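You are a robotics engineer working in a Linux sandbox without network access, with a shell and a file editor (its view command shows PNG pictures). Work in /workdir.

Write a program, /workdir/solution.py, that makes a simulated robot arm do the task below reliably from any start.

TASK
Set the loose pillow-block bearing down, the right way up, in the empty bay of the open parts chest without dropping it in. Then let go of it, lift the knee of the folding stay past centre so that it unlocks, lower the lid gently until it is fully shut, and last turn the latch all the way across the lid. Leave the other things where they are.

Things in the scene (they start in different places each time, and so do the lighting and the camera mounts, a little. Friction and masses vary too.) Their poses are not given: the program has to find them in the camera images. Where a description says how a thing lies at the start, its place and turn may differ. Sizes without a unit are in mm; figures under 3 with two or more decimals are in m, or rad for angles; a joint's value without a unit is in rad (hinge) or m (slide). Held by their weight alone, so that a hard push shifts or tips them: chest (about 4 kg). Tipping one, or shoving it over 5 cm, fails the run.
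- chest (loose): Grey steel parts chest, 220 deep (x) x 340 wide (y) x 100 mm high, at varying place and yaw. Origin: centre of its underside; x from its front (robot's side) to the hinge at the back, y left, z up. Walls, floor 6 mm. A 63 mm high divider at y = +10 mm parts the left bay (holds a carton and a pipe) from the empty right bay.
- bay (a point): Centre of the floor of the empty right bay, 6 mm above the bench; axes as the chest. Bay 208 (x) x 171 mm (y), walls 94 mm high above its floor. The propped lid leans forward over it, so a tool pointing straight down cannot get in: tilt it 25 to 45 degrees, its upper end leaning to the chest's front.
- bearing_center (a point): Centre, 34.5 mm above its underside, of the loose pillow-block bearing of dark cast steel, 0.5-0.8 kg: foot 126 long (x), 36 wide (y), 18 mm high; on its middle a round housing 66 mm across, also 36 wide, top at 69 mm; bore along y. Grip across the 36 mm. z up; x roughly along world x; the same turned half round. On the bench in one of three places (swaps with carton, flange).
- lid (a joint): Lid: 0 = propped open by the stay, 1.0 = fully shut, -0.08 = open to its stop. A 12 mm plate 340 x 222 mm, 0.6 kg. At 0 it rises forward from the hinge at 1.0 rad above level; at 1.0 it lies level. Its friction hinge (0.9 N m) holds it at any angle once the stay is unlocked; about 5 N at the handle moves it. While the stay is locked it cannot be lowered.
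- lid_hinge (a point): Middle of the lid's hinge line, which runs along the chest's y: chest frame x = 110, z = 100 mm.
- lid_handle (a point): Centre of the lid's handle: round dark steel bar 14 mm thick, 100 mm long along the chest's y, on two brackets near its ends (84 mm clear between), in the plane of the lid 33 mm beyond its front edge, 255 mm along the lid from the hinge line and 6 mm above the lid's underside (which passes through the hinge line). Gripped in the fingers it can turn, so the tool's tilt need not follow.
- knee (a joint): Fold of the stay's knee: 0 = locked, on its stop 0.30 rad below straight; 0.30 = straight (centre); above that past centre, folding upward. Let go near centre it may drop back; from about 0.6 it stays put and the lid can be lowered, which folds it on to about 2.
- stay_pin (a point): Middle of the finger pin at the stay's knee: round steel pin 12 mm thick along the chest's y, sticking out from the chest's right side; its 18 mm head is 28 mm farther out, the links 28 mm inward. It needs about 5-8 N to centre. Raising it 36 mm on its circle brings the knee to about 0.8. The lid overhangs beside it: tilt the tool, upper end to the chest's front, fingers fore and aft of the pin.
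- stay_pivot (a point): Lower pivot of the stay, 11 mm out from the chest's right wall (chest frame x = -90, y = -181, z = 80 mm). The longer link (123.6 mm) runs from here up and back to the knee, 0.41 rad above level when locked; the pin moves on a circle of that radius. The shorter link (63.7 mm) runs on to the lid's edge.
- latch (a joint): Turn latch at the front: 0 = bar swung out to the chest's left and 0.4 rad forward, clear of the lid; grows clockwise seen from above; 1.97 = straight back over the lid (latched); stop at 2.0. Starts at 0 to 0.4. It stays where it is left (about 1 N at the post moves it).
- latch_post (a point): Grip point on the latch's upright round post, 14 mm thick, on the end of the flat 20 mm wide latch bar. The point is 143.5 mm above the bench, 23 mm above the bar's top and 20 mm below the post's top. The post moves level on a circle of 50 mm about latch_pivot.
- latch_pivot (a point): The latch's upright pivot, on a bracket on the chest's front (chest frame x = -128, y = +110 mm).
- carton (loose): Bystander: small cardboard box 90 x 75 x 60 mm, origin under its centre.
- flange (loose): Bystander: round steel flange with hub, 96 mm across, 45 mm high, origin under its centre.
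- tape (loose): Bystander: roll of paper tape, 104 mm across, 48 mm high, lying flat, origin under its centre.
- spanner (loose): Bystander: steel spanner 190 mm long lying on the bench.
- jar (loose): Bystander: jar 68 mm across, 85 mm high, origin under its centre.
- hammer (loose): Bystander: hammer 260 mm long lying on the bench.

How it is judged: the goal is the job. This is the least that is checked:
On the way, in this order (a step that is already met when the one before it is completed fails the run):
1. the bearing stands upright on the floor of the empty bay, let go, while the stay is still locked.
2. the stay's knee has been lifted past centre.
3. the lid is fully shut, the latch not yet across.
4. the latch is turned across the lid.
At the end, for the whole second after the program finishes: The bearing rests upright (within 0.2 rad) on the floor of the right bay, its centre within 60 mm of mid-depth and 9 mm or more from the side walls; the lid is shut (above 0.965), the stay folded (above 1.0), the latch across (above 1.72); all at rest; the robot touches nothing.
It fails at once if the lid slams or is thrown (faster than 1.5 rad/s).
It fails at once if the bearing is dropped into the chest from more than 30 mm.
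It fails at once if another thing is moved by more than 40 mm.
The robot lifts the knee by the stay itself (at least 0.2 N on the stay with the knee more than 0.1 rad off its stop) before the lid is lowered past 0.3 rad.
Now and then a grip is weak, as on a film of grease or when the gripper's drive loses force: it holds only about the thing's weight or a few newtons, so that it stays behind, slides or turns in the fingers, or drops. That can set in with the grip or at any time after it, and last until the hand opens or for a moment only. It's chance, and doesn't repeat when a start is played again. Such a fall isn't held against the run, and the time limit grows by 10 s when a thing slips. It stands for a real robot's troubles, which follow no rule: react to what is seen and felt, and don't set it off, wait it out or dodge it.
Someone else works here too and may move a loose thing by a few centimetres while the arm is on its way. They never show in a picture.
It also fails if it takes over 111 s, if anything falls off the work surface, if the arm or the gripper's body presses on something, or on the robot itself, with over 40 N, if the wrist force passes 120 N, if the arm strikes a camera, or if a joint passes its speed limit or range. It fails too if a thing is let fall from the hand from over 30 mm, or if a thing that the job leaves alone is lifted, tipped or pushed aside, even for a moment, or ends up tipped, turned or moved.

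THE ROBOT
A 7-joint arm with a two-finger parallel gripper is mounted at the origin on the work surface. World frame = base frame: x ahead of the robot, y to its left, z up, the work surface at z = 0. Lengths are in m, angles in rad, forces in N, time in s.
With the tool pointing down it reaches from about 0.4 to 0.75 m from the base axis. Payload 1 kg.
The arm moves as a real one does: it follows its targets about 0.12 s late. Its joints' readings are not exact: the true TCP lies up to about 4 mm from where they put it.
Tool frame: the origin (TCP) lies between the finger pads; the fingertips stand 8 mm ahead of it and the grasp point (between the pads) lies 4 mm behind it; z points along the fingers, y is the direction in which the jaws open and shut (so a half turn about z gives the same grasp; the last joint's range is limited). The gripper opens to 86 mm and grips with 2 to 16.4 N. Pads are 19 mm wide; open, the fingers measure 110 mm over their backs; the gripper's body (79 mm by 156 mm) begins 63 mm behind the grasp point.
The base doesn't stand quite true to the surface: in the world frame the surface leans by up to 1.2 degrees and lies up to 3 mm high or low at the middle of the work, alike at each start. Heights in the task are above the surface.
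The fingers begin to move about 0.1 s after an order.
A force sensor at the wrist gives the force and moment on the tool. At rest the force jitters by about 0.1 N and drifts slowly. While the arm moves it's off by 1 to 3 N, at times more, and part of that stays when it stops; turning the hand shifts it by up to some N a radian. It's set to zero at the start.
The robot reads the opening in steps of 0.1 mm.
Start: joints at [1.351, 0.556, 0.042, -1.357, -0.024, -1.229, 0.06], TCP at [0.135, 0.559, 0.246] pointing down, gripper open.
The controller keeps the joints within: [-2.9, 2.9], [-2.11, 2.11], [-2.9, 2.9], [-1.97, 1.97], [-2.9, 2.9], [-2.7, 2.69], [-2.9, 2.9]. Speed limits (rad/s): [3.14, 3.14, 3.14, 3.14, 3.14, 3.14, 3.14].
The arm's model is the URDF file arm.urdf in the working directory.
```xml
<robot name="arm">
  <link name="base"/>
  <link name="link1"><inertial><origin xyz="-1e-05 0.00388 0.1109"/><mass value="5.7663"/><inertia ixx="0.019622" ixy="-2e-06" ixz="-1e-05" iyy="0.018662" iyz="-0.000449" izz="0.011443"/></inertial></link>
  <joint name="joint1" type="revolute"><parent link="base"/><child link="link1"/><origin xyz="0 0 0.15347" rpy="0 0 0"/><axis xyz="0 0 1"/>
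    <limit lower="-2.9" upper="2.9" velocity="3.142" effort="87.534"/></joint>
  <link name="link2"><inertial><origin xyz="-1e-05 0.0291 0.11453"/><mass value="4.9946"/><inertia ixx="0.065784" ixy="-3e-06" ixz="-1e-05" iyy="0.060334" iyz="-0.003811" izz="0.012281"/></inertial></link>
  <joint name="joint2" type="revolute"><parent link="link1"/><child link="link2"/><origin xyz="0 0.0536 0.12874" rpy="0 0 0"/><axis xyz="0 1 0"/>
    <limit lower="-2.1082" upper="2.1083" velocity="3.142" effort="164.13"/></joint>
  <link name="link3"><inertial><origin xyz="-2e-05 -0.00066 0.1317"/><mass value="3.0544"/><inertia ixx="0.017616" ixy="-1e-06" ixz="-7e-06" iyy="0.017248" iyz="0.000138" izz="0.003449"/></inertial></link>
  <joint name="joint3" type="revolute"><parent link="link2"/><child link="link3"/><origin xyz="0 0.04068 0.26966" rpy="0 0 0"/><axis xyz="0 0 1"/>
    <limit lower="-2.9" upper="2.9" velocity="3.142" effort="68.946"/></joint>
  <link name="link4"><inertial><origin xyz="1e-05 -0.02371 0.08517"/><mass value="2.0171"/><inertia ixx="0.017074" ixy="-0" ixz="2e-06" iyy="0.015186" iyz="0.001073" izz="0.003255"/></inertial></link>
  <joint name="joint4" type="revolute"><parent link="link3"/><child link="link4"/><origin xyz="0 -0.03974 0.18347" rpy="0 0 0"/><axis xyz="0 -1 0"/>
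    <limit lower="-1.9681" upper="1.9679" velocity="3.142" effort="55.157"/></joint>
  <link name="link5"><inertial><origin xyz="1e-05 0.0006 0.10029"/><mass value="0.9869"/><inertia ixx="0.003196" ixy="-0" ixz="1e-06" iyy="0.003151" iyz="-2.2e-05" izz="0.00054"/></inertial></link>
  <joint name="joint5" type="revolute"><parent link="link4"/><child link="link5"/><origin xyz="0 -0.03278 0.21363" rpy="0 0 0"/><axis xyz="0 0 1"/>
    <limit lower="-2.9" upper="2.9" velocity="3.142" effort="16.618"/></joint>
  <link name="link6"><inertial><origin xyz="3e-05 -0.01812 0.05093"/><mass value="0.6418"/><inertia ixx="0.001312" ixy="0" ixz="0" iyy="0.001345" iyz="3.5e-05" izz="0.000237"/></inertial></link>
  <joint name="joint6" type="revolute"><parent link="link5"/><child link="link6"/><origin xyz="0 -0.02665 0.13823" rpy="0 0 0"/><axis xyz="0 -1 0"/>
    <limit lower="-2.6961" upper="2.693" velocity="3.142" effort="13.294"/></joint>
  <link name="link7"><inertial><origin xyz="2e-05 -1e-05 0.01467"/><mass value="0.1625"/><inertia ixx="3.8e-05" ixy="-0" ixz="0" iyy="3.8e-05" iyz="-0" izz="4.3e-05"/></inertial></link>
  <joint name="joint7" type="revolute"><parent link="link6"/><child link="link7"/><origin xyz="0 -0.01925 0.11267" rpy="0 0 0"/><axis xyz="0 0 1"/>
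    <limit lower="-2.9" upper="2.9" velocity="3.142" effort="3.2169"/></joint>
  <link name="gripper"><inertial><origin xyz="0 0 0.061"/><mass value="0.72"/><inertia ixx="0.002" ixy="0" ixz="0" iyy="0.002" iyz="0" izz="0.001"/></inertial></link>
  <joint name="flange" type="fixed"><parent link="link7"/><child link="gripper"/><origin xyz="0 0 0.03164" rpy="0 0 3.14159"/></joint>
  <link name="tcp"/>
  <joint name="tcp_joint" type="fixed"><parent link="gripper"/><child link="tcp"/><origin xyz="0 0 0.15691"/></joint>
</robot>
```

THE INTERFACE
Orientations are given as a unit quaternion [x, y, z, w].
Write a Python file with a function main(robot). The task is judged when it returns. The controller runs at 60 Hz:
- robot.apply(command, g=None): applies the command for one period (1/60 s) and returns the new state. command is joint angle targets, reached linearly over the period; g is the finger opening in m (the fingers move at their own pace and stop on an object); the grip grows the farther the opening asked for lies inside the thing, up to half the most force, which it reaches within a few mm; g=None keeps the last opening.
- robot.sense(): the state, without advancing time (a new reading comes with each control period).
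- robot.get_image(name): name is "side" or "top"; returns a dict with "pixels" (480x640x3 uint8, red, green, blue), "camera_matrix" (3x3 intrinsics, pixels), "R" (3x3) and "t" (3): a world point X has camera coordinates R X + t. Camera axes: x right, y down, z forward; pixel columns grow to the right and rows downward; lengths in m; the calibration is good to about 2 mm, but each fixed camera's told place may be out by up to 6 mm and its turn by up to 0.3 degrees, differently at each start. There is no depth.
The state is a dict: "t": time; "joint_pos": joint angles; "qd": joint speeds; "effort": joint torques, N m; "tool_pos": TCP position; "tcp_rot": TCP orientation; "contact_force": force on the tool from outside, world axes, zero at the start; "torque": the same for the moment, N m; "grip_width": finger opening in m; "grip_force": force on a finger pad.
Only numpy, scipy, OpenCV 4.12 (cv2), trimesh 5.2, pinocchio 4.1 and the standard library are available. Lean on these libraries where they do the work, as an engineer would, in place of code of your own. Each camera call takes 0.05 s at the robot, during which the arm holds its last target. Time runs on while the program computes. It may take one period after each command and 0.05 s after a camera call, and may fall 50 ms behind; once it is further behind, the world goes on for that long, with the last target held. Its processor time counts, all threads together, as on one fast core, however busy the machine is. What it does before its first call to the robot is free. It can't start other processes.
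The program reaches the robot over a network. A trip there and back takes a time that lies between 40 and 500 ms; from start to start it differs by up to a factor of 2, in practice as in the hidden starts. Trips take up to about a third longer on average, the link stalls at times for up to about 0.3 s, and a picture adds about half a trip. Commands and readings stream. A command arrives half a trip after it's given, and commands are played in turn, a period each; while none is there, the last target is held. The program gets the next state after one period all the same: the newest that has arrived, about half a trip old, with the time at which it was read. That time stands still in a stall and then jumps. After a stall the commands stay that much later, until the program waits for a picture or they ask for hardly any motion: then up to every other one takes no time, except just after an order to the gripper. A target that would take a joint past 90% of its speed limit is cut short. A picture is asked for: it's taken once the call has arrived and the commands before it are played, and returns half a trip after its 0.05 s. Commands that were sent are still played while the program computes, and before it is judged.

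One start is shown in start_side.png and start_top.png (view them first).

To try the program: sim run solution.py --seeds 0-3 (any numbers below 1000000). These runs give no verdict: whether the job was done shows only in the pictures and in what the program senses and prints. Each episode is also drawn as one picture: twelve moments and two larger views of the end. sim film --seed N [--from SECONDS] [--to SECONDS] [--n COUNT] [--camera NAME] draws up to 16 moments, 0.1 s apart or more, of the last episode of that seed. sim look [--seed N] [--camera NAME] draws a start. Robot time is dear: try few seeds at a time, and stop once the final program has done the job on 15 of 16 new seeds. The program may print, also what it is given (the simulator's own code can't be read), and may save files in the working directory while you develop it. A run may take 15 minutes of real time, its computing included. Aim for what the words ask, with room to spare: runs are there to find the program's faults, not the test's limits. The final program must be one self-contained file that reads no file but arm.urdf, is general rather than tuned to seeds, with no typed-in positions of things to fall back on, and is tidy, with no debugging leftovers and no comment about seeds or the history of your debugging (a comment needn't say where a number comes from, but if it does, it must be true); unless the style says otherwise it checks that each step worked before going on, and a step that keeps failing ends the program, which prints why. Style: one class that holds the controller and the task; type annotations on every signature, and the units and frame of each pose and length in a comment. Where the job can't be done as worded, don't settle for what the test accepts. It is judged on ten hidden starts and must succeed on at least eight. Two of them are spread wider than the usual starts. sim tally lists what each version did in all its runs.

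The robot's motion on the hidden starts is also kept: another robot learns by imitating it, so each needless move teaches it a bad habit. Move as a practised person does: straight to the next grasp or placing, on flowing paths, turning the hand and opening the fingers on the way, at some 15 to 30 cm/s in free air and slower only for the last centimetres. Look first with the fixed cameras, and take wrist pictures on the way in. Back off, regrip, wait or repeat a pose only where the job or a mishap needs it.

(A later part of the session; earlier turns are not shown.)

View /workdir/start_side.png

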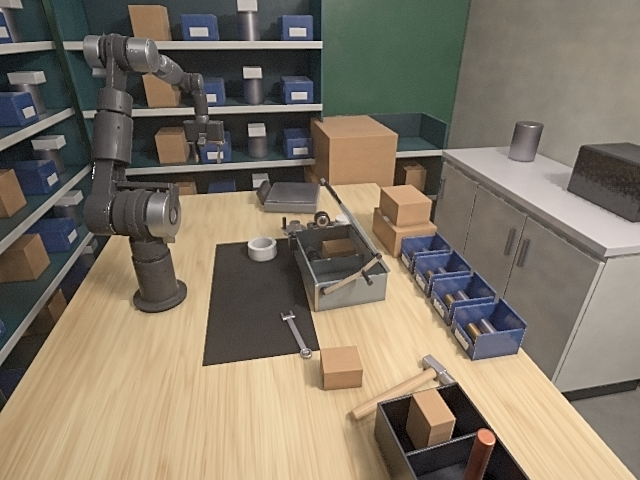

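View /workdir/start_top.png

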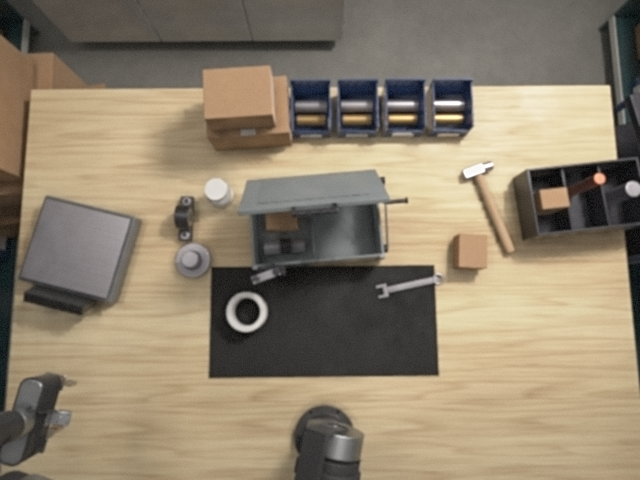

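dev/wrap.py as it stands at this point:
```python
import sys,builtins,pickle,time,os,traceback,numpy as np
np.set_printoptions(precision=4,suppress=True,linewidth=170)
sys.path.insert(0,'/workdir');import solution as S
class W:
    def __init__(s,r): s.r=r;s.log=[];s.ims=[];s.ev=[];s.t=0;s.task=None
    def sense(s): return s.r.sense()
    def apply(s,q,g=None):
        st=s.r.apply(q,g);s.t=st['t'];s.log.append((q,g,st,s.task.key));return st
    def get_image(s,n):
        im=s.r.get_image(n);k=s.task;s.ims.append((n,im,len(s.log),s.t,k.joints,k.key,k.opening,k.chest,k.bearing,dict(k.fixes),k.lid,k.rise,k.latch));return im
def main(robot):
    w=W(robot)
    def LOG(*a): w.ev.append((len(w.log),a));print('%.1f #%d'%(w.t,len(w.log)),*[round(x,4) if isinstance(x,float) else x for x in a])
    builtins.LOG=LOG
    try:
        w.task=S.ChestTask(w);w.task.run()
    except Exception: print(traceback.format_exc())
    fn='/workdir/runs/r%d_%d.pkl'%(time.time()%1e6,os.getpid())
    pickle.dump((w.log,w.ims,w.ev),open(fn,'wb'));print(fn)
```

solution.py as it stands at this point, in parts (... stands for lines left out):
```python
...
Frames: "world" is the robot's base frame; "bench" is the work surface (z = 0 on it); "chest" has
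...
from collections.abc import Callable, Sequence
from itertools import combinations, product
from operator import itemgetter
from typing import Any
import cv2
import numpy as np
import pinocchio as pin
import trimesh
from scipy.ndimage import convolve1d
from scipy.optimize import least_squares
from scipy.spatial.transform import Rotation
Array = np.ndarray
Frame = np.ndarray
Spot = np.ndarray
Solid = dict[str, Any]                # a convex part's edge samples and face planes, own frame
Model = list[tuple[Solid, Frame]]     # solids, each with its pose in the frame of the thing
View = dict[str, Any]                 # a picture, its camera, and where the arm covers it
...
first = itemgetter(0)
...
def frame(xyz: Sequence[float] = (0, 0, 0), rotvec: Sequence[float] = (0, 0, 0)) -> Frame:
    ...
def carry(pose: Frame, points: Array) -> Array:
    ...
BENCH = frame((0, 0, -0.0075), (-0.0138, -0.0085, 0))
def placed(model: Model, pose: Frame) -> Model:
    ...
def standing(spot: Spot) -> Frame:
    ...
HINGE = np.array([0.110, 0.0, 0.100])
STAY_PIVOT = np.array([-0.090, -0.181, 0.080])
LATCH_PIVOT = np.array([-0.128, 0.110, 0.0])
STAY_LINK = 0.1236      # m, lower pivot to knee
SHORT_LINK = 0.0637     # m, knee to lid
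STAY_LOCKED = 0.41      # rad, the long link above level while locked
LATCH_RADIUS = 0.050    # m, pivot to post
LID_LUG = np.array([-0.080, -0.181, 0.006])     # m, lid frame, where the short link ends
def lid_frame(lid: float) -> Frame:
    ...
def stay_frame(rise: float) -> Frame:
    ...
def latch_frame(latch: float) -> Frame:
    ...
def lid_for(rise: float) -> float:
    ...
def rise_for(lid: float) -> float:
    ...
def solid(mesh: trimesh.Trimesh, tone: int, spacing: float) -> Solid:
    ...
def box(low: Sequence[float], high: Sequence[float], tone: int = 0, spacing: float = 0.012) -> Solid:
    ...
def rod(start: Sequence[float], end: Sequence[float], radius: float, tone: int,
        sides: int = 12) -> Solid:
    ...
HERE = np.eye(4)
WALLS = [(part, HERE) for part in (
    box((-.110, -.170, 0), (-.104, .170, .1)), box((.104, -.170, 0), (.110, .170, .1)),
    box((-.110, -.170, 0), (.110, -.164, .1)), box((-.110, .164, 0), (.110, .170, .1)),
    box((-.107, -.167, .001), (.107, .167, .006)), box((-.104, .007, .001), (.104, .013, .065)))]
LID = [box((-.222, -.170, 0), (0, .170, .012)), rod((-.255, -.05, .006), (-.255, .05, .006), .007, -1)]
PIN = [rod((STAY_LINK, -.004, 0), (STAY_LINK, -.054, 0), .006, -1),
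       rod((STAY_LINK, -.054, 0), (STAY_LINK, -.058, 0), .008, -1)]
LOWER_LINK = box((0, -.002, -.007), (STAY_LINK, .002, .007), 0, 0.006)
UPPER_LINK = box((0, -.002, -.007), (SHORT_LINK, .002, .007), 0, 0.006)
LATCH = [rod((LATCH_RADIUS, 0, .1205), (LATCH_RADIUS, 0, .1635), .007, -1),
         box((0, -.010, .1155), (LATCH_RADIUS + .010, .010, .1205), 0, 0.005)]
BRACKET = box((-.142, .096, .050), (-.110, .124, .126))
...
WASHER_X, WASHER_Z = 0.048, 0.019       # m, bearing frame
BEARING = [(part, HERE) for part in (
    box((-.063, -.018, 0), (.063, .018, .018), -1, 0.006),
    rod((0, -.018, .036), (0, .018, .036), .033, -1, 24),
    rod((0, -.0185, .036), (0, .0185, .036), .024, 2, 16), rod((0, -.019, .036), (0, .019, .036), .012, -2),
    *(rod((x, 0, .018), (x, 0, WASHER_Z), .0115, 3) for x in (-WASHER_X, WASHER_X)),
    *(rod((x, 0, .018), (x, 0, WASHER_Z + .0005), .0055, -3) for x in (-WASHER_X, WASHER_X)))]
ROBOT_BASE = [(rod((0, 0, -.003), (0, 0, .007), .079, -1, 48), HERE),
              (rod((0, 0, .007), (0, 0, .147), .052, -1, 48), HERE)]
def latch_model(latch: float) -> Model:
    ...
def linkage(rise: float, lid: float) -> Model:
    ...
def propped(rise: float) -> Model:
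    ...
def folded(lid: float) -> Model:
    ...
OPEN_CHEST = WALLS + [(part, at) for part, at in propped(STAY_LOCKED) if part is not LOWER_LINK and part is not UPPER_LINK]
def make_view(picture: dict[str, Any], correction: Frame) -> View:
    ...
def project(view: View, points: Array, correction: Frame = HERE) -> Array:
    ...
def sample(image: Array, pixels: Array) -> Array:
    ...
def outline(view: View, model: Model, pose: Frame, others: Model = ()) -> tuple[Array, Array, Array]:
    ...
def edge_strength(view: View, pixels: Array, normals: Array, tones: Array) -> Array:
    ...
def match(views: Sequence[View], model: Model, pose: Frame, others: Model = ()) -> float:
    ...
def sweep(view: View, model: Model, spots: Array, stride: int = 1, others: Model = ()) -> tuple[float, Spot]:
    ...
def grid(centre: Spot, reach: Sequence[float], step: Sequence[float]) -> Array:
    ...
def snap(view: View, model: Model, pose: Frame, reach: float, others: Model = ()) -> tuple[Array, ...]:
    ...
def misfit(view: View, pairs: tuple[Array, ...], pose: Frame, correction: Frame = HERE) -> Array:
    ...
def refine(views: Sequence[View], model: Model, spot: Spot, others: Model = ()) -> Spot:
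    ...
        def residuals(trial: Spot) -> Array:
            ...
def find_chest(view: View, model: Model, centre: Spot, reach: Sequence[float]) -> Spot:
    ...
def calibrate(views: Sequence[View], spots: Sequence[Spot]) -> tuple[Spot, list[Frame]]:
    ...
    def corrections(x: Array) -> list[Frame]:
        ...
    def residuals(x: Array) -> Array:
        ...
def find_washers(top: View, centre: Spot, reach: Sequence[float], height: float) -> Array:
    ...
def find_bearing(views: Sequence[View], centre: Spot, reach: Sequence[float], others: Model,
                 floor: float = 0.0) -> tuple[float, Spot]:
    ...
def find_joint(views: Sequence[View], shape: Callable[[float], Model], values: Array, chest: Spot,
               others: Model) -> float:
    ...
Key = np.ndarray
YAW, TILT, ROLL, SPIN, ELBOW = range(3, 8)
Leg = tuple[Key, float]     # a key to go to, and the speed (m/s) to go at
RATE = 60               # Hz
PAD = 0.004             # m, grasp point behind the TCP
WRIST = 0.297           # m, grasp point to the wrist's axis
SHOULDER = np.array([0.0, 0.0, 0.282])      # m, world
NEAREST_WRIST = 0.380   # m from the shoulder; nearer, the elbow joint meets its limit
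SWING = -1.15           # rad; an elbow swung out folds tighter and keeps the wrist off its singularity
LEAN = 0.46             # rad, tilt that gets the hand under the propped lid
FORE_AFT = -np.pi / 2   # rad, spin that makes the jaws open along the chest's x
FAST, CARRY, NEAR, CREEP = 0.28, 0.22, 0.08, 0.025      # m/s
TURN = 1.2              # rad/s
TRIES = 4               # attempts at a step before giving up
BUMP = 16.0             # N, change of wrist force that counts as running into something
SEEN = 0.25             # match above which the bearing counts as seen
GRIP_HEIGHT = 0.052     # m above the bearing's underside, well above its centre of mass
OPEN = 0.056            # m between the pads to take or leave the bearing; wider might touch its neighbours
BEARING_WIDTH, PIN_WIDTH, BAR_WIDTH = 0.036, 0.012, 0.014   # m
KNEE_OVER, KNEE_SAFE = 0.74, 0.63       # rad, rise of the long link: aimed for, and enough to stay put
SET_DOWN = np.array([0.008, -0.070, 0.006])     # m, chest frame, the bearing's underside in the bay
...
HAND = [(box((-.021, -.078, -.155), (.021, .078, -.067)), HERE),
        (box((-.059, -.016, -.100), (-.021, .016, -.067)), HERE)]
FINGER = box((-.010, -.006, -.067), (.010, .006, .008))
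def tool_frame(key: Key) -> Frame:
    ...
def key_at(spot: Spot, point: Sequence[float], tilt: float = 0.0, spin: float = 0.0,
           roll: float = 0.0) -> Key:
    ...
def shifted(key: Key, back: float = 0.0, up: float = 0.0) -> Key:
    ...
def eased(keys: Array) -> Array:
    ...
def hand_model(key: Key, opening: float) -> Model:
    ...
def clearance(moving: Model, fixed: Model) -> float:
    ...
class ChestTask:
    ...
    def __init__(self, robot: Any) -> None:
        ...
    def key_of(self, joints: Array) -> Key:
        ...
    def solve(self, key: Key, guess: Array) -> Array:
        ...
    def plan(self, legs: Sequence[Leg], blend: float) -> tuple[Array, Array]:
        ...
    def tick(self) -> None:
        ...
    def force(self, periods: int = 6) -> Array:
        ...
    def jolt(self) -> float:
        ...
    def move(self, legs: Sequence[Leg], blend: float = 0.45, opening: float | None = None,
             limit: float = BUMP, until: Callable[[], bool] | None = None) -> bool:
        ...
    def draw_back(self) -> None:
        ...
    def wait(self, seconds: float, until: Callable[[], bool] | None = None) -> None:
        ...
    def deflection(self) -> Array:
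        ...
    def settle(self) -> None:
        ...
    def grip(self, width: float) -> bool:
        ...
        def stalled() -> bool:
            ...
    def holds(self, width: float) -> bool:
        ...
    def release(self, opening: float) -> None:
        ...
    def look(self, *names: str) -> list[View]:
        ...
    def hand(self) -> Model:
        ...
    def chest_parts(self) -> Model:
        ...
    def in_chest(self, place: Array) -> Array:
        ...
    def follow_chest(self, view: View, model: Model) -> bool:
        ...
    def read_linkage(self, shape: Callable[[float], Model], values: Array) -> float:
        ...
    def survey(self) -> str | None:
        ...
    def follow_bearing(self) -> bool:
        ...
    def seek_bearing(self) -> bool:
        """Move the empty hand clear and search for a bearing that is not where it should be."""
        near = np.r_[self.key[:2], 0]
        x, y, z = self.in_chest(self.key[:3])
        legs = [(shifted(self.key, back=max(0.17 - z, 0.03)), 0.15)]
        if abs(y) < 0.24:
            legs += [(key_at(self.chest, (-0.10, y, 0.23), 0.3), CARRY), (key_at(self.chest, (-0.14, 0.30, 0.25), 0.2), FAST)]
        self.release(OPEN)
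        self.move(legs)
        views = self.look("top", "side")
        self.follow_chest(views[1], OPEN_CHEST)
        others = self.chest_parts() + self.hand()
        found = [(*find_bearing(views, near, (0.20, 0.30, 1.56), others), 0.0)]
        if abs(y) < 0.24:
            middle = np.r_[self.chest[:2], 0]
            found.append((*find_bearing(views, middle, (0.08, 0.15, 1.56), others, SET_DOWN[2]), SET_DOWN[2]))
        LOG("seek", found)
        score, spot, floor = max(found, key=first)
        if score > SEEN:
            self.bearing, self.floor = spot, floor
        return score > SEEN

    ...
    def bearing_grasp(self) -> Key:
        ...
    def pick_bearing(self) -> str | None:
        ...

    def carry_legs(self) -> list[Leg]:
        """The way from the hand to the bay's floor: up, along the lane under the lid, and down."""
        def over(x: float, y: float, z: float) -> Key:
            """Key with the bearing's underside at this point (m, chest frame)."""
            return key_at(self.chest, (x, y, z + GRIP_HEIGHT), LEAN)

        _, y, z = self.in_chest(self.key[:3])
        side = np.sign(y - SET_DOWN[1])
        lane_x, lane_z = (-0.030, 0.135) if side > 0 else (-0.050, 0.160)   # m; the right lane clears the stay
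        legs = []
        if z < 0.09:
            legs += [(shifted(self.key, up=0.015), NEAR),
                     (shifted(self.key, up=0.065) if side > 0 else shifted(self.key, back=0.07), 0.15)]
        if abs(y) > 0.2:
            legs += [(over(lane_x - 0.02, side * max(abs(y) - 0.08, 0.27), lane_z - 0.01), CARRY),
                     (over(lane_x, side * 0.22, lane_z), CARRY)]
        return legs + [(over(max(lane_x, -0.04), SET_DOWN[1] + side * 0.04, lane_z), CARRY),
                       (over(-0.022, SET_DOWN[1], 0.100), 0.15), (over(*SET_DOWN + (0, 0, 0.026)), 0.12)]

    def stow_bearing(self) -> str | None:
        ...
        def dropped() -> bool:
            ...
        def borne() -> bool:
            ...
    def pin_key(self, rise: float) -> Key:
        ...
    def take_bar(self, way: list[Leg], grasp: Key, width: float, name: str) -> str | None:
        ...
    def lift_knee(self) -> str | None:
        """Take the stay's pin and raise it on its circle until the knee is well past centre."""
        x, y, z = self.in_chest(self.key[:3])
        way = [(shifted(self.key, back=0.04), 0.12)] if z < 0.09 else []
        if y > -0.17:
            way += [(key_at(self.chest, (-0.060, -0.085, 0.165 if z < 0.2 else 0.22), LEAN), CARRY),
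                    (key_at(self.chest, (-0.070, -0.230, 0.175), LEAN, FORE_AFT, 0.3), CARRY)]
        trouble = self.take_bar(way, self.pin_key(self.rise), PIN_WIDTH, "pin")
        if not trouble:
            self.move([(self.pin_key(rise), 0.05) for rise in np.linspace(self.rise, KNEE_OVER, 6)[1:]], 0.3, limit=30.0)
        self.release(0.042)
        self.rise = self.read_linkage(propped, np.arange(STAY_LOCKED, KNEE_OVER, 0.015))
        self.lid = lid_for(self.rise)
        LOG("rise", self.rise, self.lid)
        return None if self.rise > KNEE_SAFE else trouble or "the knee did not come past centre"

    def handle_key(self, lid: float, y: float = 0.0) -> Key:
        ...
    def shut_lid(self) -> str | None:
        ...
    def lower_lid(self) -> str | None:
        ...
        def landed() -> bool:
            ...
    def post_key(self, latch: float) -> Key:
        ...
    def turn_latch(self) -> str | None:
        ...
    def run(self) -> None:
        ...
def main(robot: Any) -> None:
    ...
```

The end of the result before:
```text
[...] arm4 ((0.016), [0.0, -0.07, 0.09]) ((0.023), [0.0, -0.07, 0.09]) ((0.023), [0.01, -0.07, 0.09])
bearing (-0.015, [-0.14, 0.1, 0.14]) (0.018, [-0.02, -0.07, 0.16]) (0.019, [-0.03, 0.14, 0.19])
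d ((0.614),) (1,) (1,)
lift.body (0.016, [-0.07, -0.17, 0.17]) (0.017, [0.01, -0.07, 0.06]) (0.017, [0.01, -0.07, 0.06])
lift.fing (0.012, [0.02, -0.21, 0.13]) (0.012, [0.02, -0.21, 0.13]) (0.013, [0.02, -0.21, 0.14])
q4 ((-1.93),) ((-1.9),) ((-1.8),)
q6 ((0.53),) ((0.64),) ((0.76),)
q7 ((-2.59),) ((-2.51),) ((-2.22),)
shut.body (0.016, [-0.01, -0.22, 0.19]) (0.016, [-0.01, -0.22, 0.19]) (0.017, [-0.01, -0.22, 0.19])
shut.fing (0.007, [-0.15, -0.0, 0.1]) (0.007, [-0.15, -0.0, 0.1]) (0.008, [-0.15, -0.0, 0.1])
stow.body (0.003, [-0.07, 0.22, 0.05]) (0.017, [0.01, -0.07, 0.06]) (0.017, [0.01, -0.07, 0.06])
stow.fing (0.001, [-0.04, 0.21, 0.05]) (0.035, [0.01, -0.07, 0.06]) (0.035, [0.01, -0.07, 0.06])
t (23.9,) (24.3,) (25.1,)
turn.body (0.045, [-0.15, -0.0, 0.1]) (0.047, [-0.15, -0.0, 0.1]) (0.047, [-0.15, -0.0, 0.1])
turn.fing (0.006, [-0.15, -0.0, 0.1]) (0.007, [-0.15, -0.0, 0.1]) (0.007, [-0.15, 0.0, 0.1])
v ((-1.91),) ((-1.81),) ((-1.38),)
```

```bash
cd /workdir; python - <<'E'
s=open('dev/part2.py').read()
s=s.replace("        _, y, z = self.in_chest(self.key[:3])\n        side = np.sign(y - SET","        x, y, z = self.in_chest(self.key[:3])\n        side = np.sign(y - SET")
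s=s.replace("        if abs(y) > 0.2:\n            legs += [(over(lane_x - 0.02","        if x < -0.12 and abs(y) < 0.24:      # out past the latch first\n            legs.append((over(x, side * 0.25, 0.10), CARRY))\n        if x < -0.12 or abs(y) > 0.2:\n            legs += [(over(lane_x - 0.02")
open('dev/part2.py','w').write(s)
E
cat dev/part1.py dev/part2.py > solution.py; sim run dev/wrap.py --seeds 12,45,46,34,41,23 | grep -v "follow 0.[56]"
```

```text
seed 12: ran (30.18 s, 0.41 s of it while the program computed)
  peaks (forces smoothed over 0.04 s; joint_speed as a share of its limit): {'wrist_N': 15.22, 'joint_speed': 0.44}
  printed:
    0.0 #0 survey [ 0.5688 -0.0052 -0.0943] 0.08 [ 0.394   0.2387 -0.1227] 0.3853
    3.1 #136 relook [ 0.0004 -0.      0.0075] 0.2753 0.0005
    5.0 #234 grip 0.0361 8.1541 [ 0.1892 -0.0595 -0.6184] [-0.0003 -0.0002 -0.0003]
    9.9 #529 down [-0.1949  0.7246 -1.012 ] -5.1743 [0.0024 0.0006 0.0025]
    14.4 #778 grip 0.0117 8.184 [-1.8943  0.6504 -0.7272] [-0.0013 -0.0001 -0.0004]
    15.6 #855 rise 0.725 0.0845
    19.0 #1042 grip 0.0137 8.1997 [-6.0191  1.9556  2.5881] [-0.0033 -0.0003 -0.0008]
    22.0 #1222 shut [-3.0474 -3.7179  9.4064] 1.82 -0.0135 [-0.0011 -0.0009  0.006 ]
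    22.2 #1231 lid 1.0
    25.2 #1399 grip 0.0137 8.1997 [0.1252 0.7775 0.5924] [-0.0004  0.0003  0.0001]
    28.3 #1581 latch 2.0
    Done: bearing stowed, lid shut and latched.
    /workdir/runs/r225770_20458.pkl
seed 45: ran (31.63 s, 0.76 s of it while the program computed)
  peaks (forces smoothed over 0.04 s; joint_speed as a share of its limit): {'wrist_N': 17.5, 'joint_speed': 0.46}
  printed:
    0.0 #0 survey [0.5673 0.0451 0.0937] 0.28 [0.3859 0.2376 0.3975] 0.5077
    3.5 #134 relook [0.0002 0.0007 0.0014] 0.269 0.0008
    5.5 #230 grip 0.0413 7.921 [-0.9816 -2.9438  1.9318] [ 0.0007 -0.0019  0.0007]
    10.3 #518 down [-1.1765 -0.4723 -0.9558] -5.8246 [0.0025 0.0018 0.0077]
    15.0 #776 grip 0.0117 8.1922 [-3.2246 -0.4767 -1.3067] [-0.0009 -0.0004 -0.0001]
    16.3 #853 rise 0.725 0.0845
    20.0 #1053 grip 0.0137 8.1762 [-4.3354  0.0094  1.2239] [-0.0013 -0.0003 -0.0001]
    23.2 #1247 shut [-7.1481 -3.3474  9.0985] 1.4106 -0.0172 [-0.0012 -0.0005  0.0088]
    23.4 #1256 lid 1.0
    26.7 #1428 grip 0.0137 8.1993 [-2.1053 -0.5783  0.2402] [-0.0002  0.0003  0.0001]
    29.6 #1598 latch 2.0
    Done: bearing stowed, lid shut and latched.
    /workdir/runs/r225773_20460.pkl
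seed 46: ran (30.17 s, 0.78 s of it while the program computed)
  peaks (forces smoothed over 0.04 s; joint_speed as a share of its limit): {'wrist_N': 15.74, 'joint_speed': 0.44}
  printed:
    0.0 #0 survey [0.5358 0.0612 0.039 ] 0.4 [ 0.8265 -0.2948 -1.6053] 0.2395
    survey: the bearing is not to be seen.
    0.0 #0 survey [0.5358 0.0611 0.0386] 0.4 [ 0.4624  0.311  -0.0556] 0.3785
    3.8 #132 relook [-0.001   0.0002  0.0123] 0.3597 0.0012
    5.6 #226 grip 0.0378 7.999 [-0.3476 -1.9545  1.9722] [ 0.0005 -0.0009  0.0006]
    10.0 #492 down [-0.6701  1.0873 -0.2843] -5.8571 [0.0025 0.0005 0.0046]
    14.4 #740 grip 0.0117 8.1869 [-1.4782 -0.9265 -1.0405] [-0.0011 -0.0002 -0.0003]
    15.7 #817 rise 0.71 0.0693
    19.1 #1007 grip 0.0137 8.1982 [-8.017  -0.1868  3.6461] [-0.0043 -0.0004 -0.0016]
    22.2 #1191 shut [-2.5193 -3.1975  9.263 ] 1.3577 -0.0133 [-0.0009 -0.0005  0.0058]
    22.3 #1200 lid 1.0
    25.4 #1369 grip 0.0137 8.199 [ 0.6639 -0.5092 -0.2748] [0.0001 0.0001 0.0003]
    28.2 #1537 latch 1.9
    Done: bearing stowed, lid shut and latched.
    /workdir/runs/r225771_20462.pkl
seed 34: ran (33.06 s, 1.22 s of it while the program computed)
  peaks (forces smoothed over 0.04 s; joint_speed as a share of its limit): {'wrist_N': 16.72, 'joint_speed': 0.57}
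  printed:
    0.0 #0 survey [ 0.545  -0.0046  0.0469] 0.2 [ 0.8606  0.0171 -0.773 ] 0.1264
    survey: the bearing is not to be seen.
    0.0 #0 survey [ 0.545  -0.0046  0.0469] 0.16 [ 0.8286 -0.0357  1.6183] 0.2416
    survey: the bearing is not to be seen.
    0.0 #0 survey [ 0.545  -0.0045  0.0471] 0.2 [0.4131 0.4408 0.8096] 0.462
    5.1 #141 relook [-0.001  -0.0003 -0.0029] 0.3692 0.001
    5.1 #141 follow 0.496
    7.2 #239 grip 0.0362 8.1197 [ 0.2108 -0.3115  0.8404] [ 0.0006 -0.0007  0.0002]
    12.3 #544 down [-0.0119  0.366  -1.1126] -5.1239 [0.0022 0.0005 0.0036]
    17.0 #804 grip 0.0117 8.1876 [-1.2733  1.5317 -0.7423] [-0.0011 -0.0001 -0.0005]
    18.3 #881 rise 0.725 0.0845
    21.8 #1069 grip 0.0137 8.2016 [-9.0995  1.2678  4.1469] [-0.0051 -0.0009 -0.0014]
    24.8 #1247 shut [-3.2963 -4.6774  7.8269] 0.7385 -0.013 [-0.0009 -0.0014  0.0064]
    24.9 #1256 lid 1.0
    28.1 #1425 grip 0.0137 8.1937 [-0.7391  0.4842  0.9969] [-0.0005  0.      0.0003]
    30.9 #1592 latch 2.0
    Done: bearing stowed, lid shut and latched.
    /workdir/runs/r225776_20464.pkl
seed 41: ran (43.33 s, 0.66 s of it while the program computed)
  peaks (forces smoothed over 0.04 s; joint_speed as a share of its limit): {'wrist_N': 17.36, 'joint_speed': 0.53}; upsets: ['bearing was moved 15 mm at 4.6 s']
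  printed:
    0.0 #0 survey [0.5344 0.1161 0.0943] 0.0 [ 0.3843 -0.283   0.3317] 0.4925
    5.5 #267 relook [0.0609 0.0412 0.9728] 0.2427 0.0772
    5.5 #267 relook [0.061  0.0459 0.9414] 0.2937 0.0817
    9.0 #422 grip 0.0005 0.0 [0.0187 0.1237 0.1591] [ 0.     -0.0002  0.0002]
    stow_bearing: the fingers missed the bearing.
    10.1 #488 relook [-0.1091 -0.1248  0.2137] 0.178 0.1711
    10.1 #488 relook [-0.0011  0.0003  0.0328] 0.2233 0.0027
    10.1 #488 follow 0.4935
    stow_bearing: the bearing is no longer where it was.
    11.9 #548 seek [(0.4821924616948097, array([ 0.3852, -0.2982,  0.335 ]), 0.0)]
    14.1 #632 relook [ 0.029   0.061  -1.5969] 0.08 0.0018
    14.1 #632 relook [ 0.     -0.0001 -0.0032] 0.4923 0.0002
    16.5 #735 grip 0.0359 8.1961 [ 0.0486 -0.372  -0.6968] [-0.0004  0.0001 -0.0005]
    21.4 #1028 down [-0.3328  0.5448 -1.5397] -6.1241 [0.0019 0.001  0.0019]
    26.1 #1281 grip 0.0117 8.1936 [-1.1665 -0.1809  0.3529] [-0.0009 -0.0003 -0.0002]
    27.4 #1358 rise 0.725 0.0845
    31.1 #1560 grip 0.0137 8.1884 [-2.14   -0.3053  1.0088] [-0.0011 -0.0002 -0.0001]
    34.3 #1750 shut [-6.855  -3.8707  8.1854] 0.7764 -0.0162 [-0.0016 -0.001   0.0071]
    34.4 #1759 lid 1.0
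    37.9 #1939 grip 0.0137 8.2 [0.0784 0.0146 0.1775] [-0.     -0.      0.0002]
    40.9 #2118 latch 1.95
    Done: bearing stowed, lid shut and latched.
    /workdir/runs/r225842_21680.pkl
seed 23: ran (35.32 s, 0.44 s of it while the program computed)
  peaks (forces smoothed over 0.04 s; joint_speed as a share of its limit): {'wrist_N': 15.68, 'joint_speed': 0.42}; upsets: ['bearing was moved 27 mm at 5.1 s']
  printed:
    0.0 #0 survey [ 0.5795  0.065  -0.1183] 0.32 [ 0.3672 -0.4398 -0.4848] 0.6633
    6.0 #303 relook [ 0.02    0.0187 -0.02  ] 0.4653 0.0265
    6.0 #303 relook [ 0.0207  0.0167 -0.0003] 0.6221 0.0266
    8.8 #424 grip 0.0361 8.1694 [-1.8181 -2.603   0.3256] [-0.0002 -0.0003 -0.0001]
    14.1 #743 down [-1.6873 -1.7726 -0.5219] -4.5231 [ 0.0016 -0.0002  0.0021]
    18.8 #1001 grip 0.0117 8.1926 [-5.1878 -0.3917 -1.5044] [-0.0009  0.0002 -0.0004]
    20.1 #1078 rise 0.71 0.0693
    23.6 #1272 grip 0.0137 8.1984 [-13.4404   0.9196   3.769 ] [-0.0045 -0.     -0.0011]
    26.8 #1462 shut [-10.1485  -5.3383   7.8262] 0.4694 -0.0149 [-0.0016 -0.0009  0.0072]
    27.0 #1471 lid 1.0
    30.3 #1644 grip 0.0137 8.1989 [-3.6365 -1.0342  0.0171] [0.0001 0.0003 0.0002]
    33.0 #1809 latch 1.95
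    Done: bearing stowed, lid shut and latched.
    /workdir/runs/r225832_21726.pkl
seed 12 drawn, picture: /workdir/pics/film_62_12.png
seed 23 drawn, picture: /workdir/pics/film_62_23.png
seed 34 drawn, picture: /workdir/pics/film_62_34.png
seed 41 drawn, picture: /workdir/pics/film_62_41.png
seed 45 drawn, picture: /workdir/pics/film_62_45.png
seed 46 drawn, picture: /workdir/pics/film_62_46.png
6 run
```

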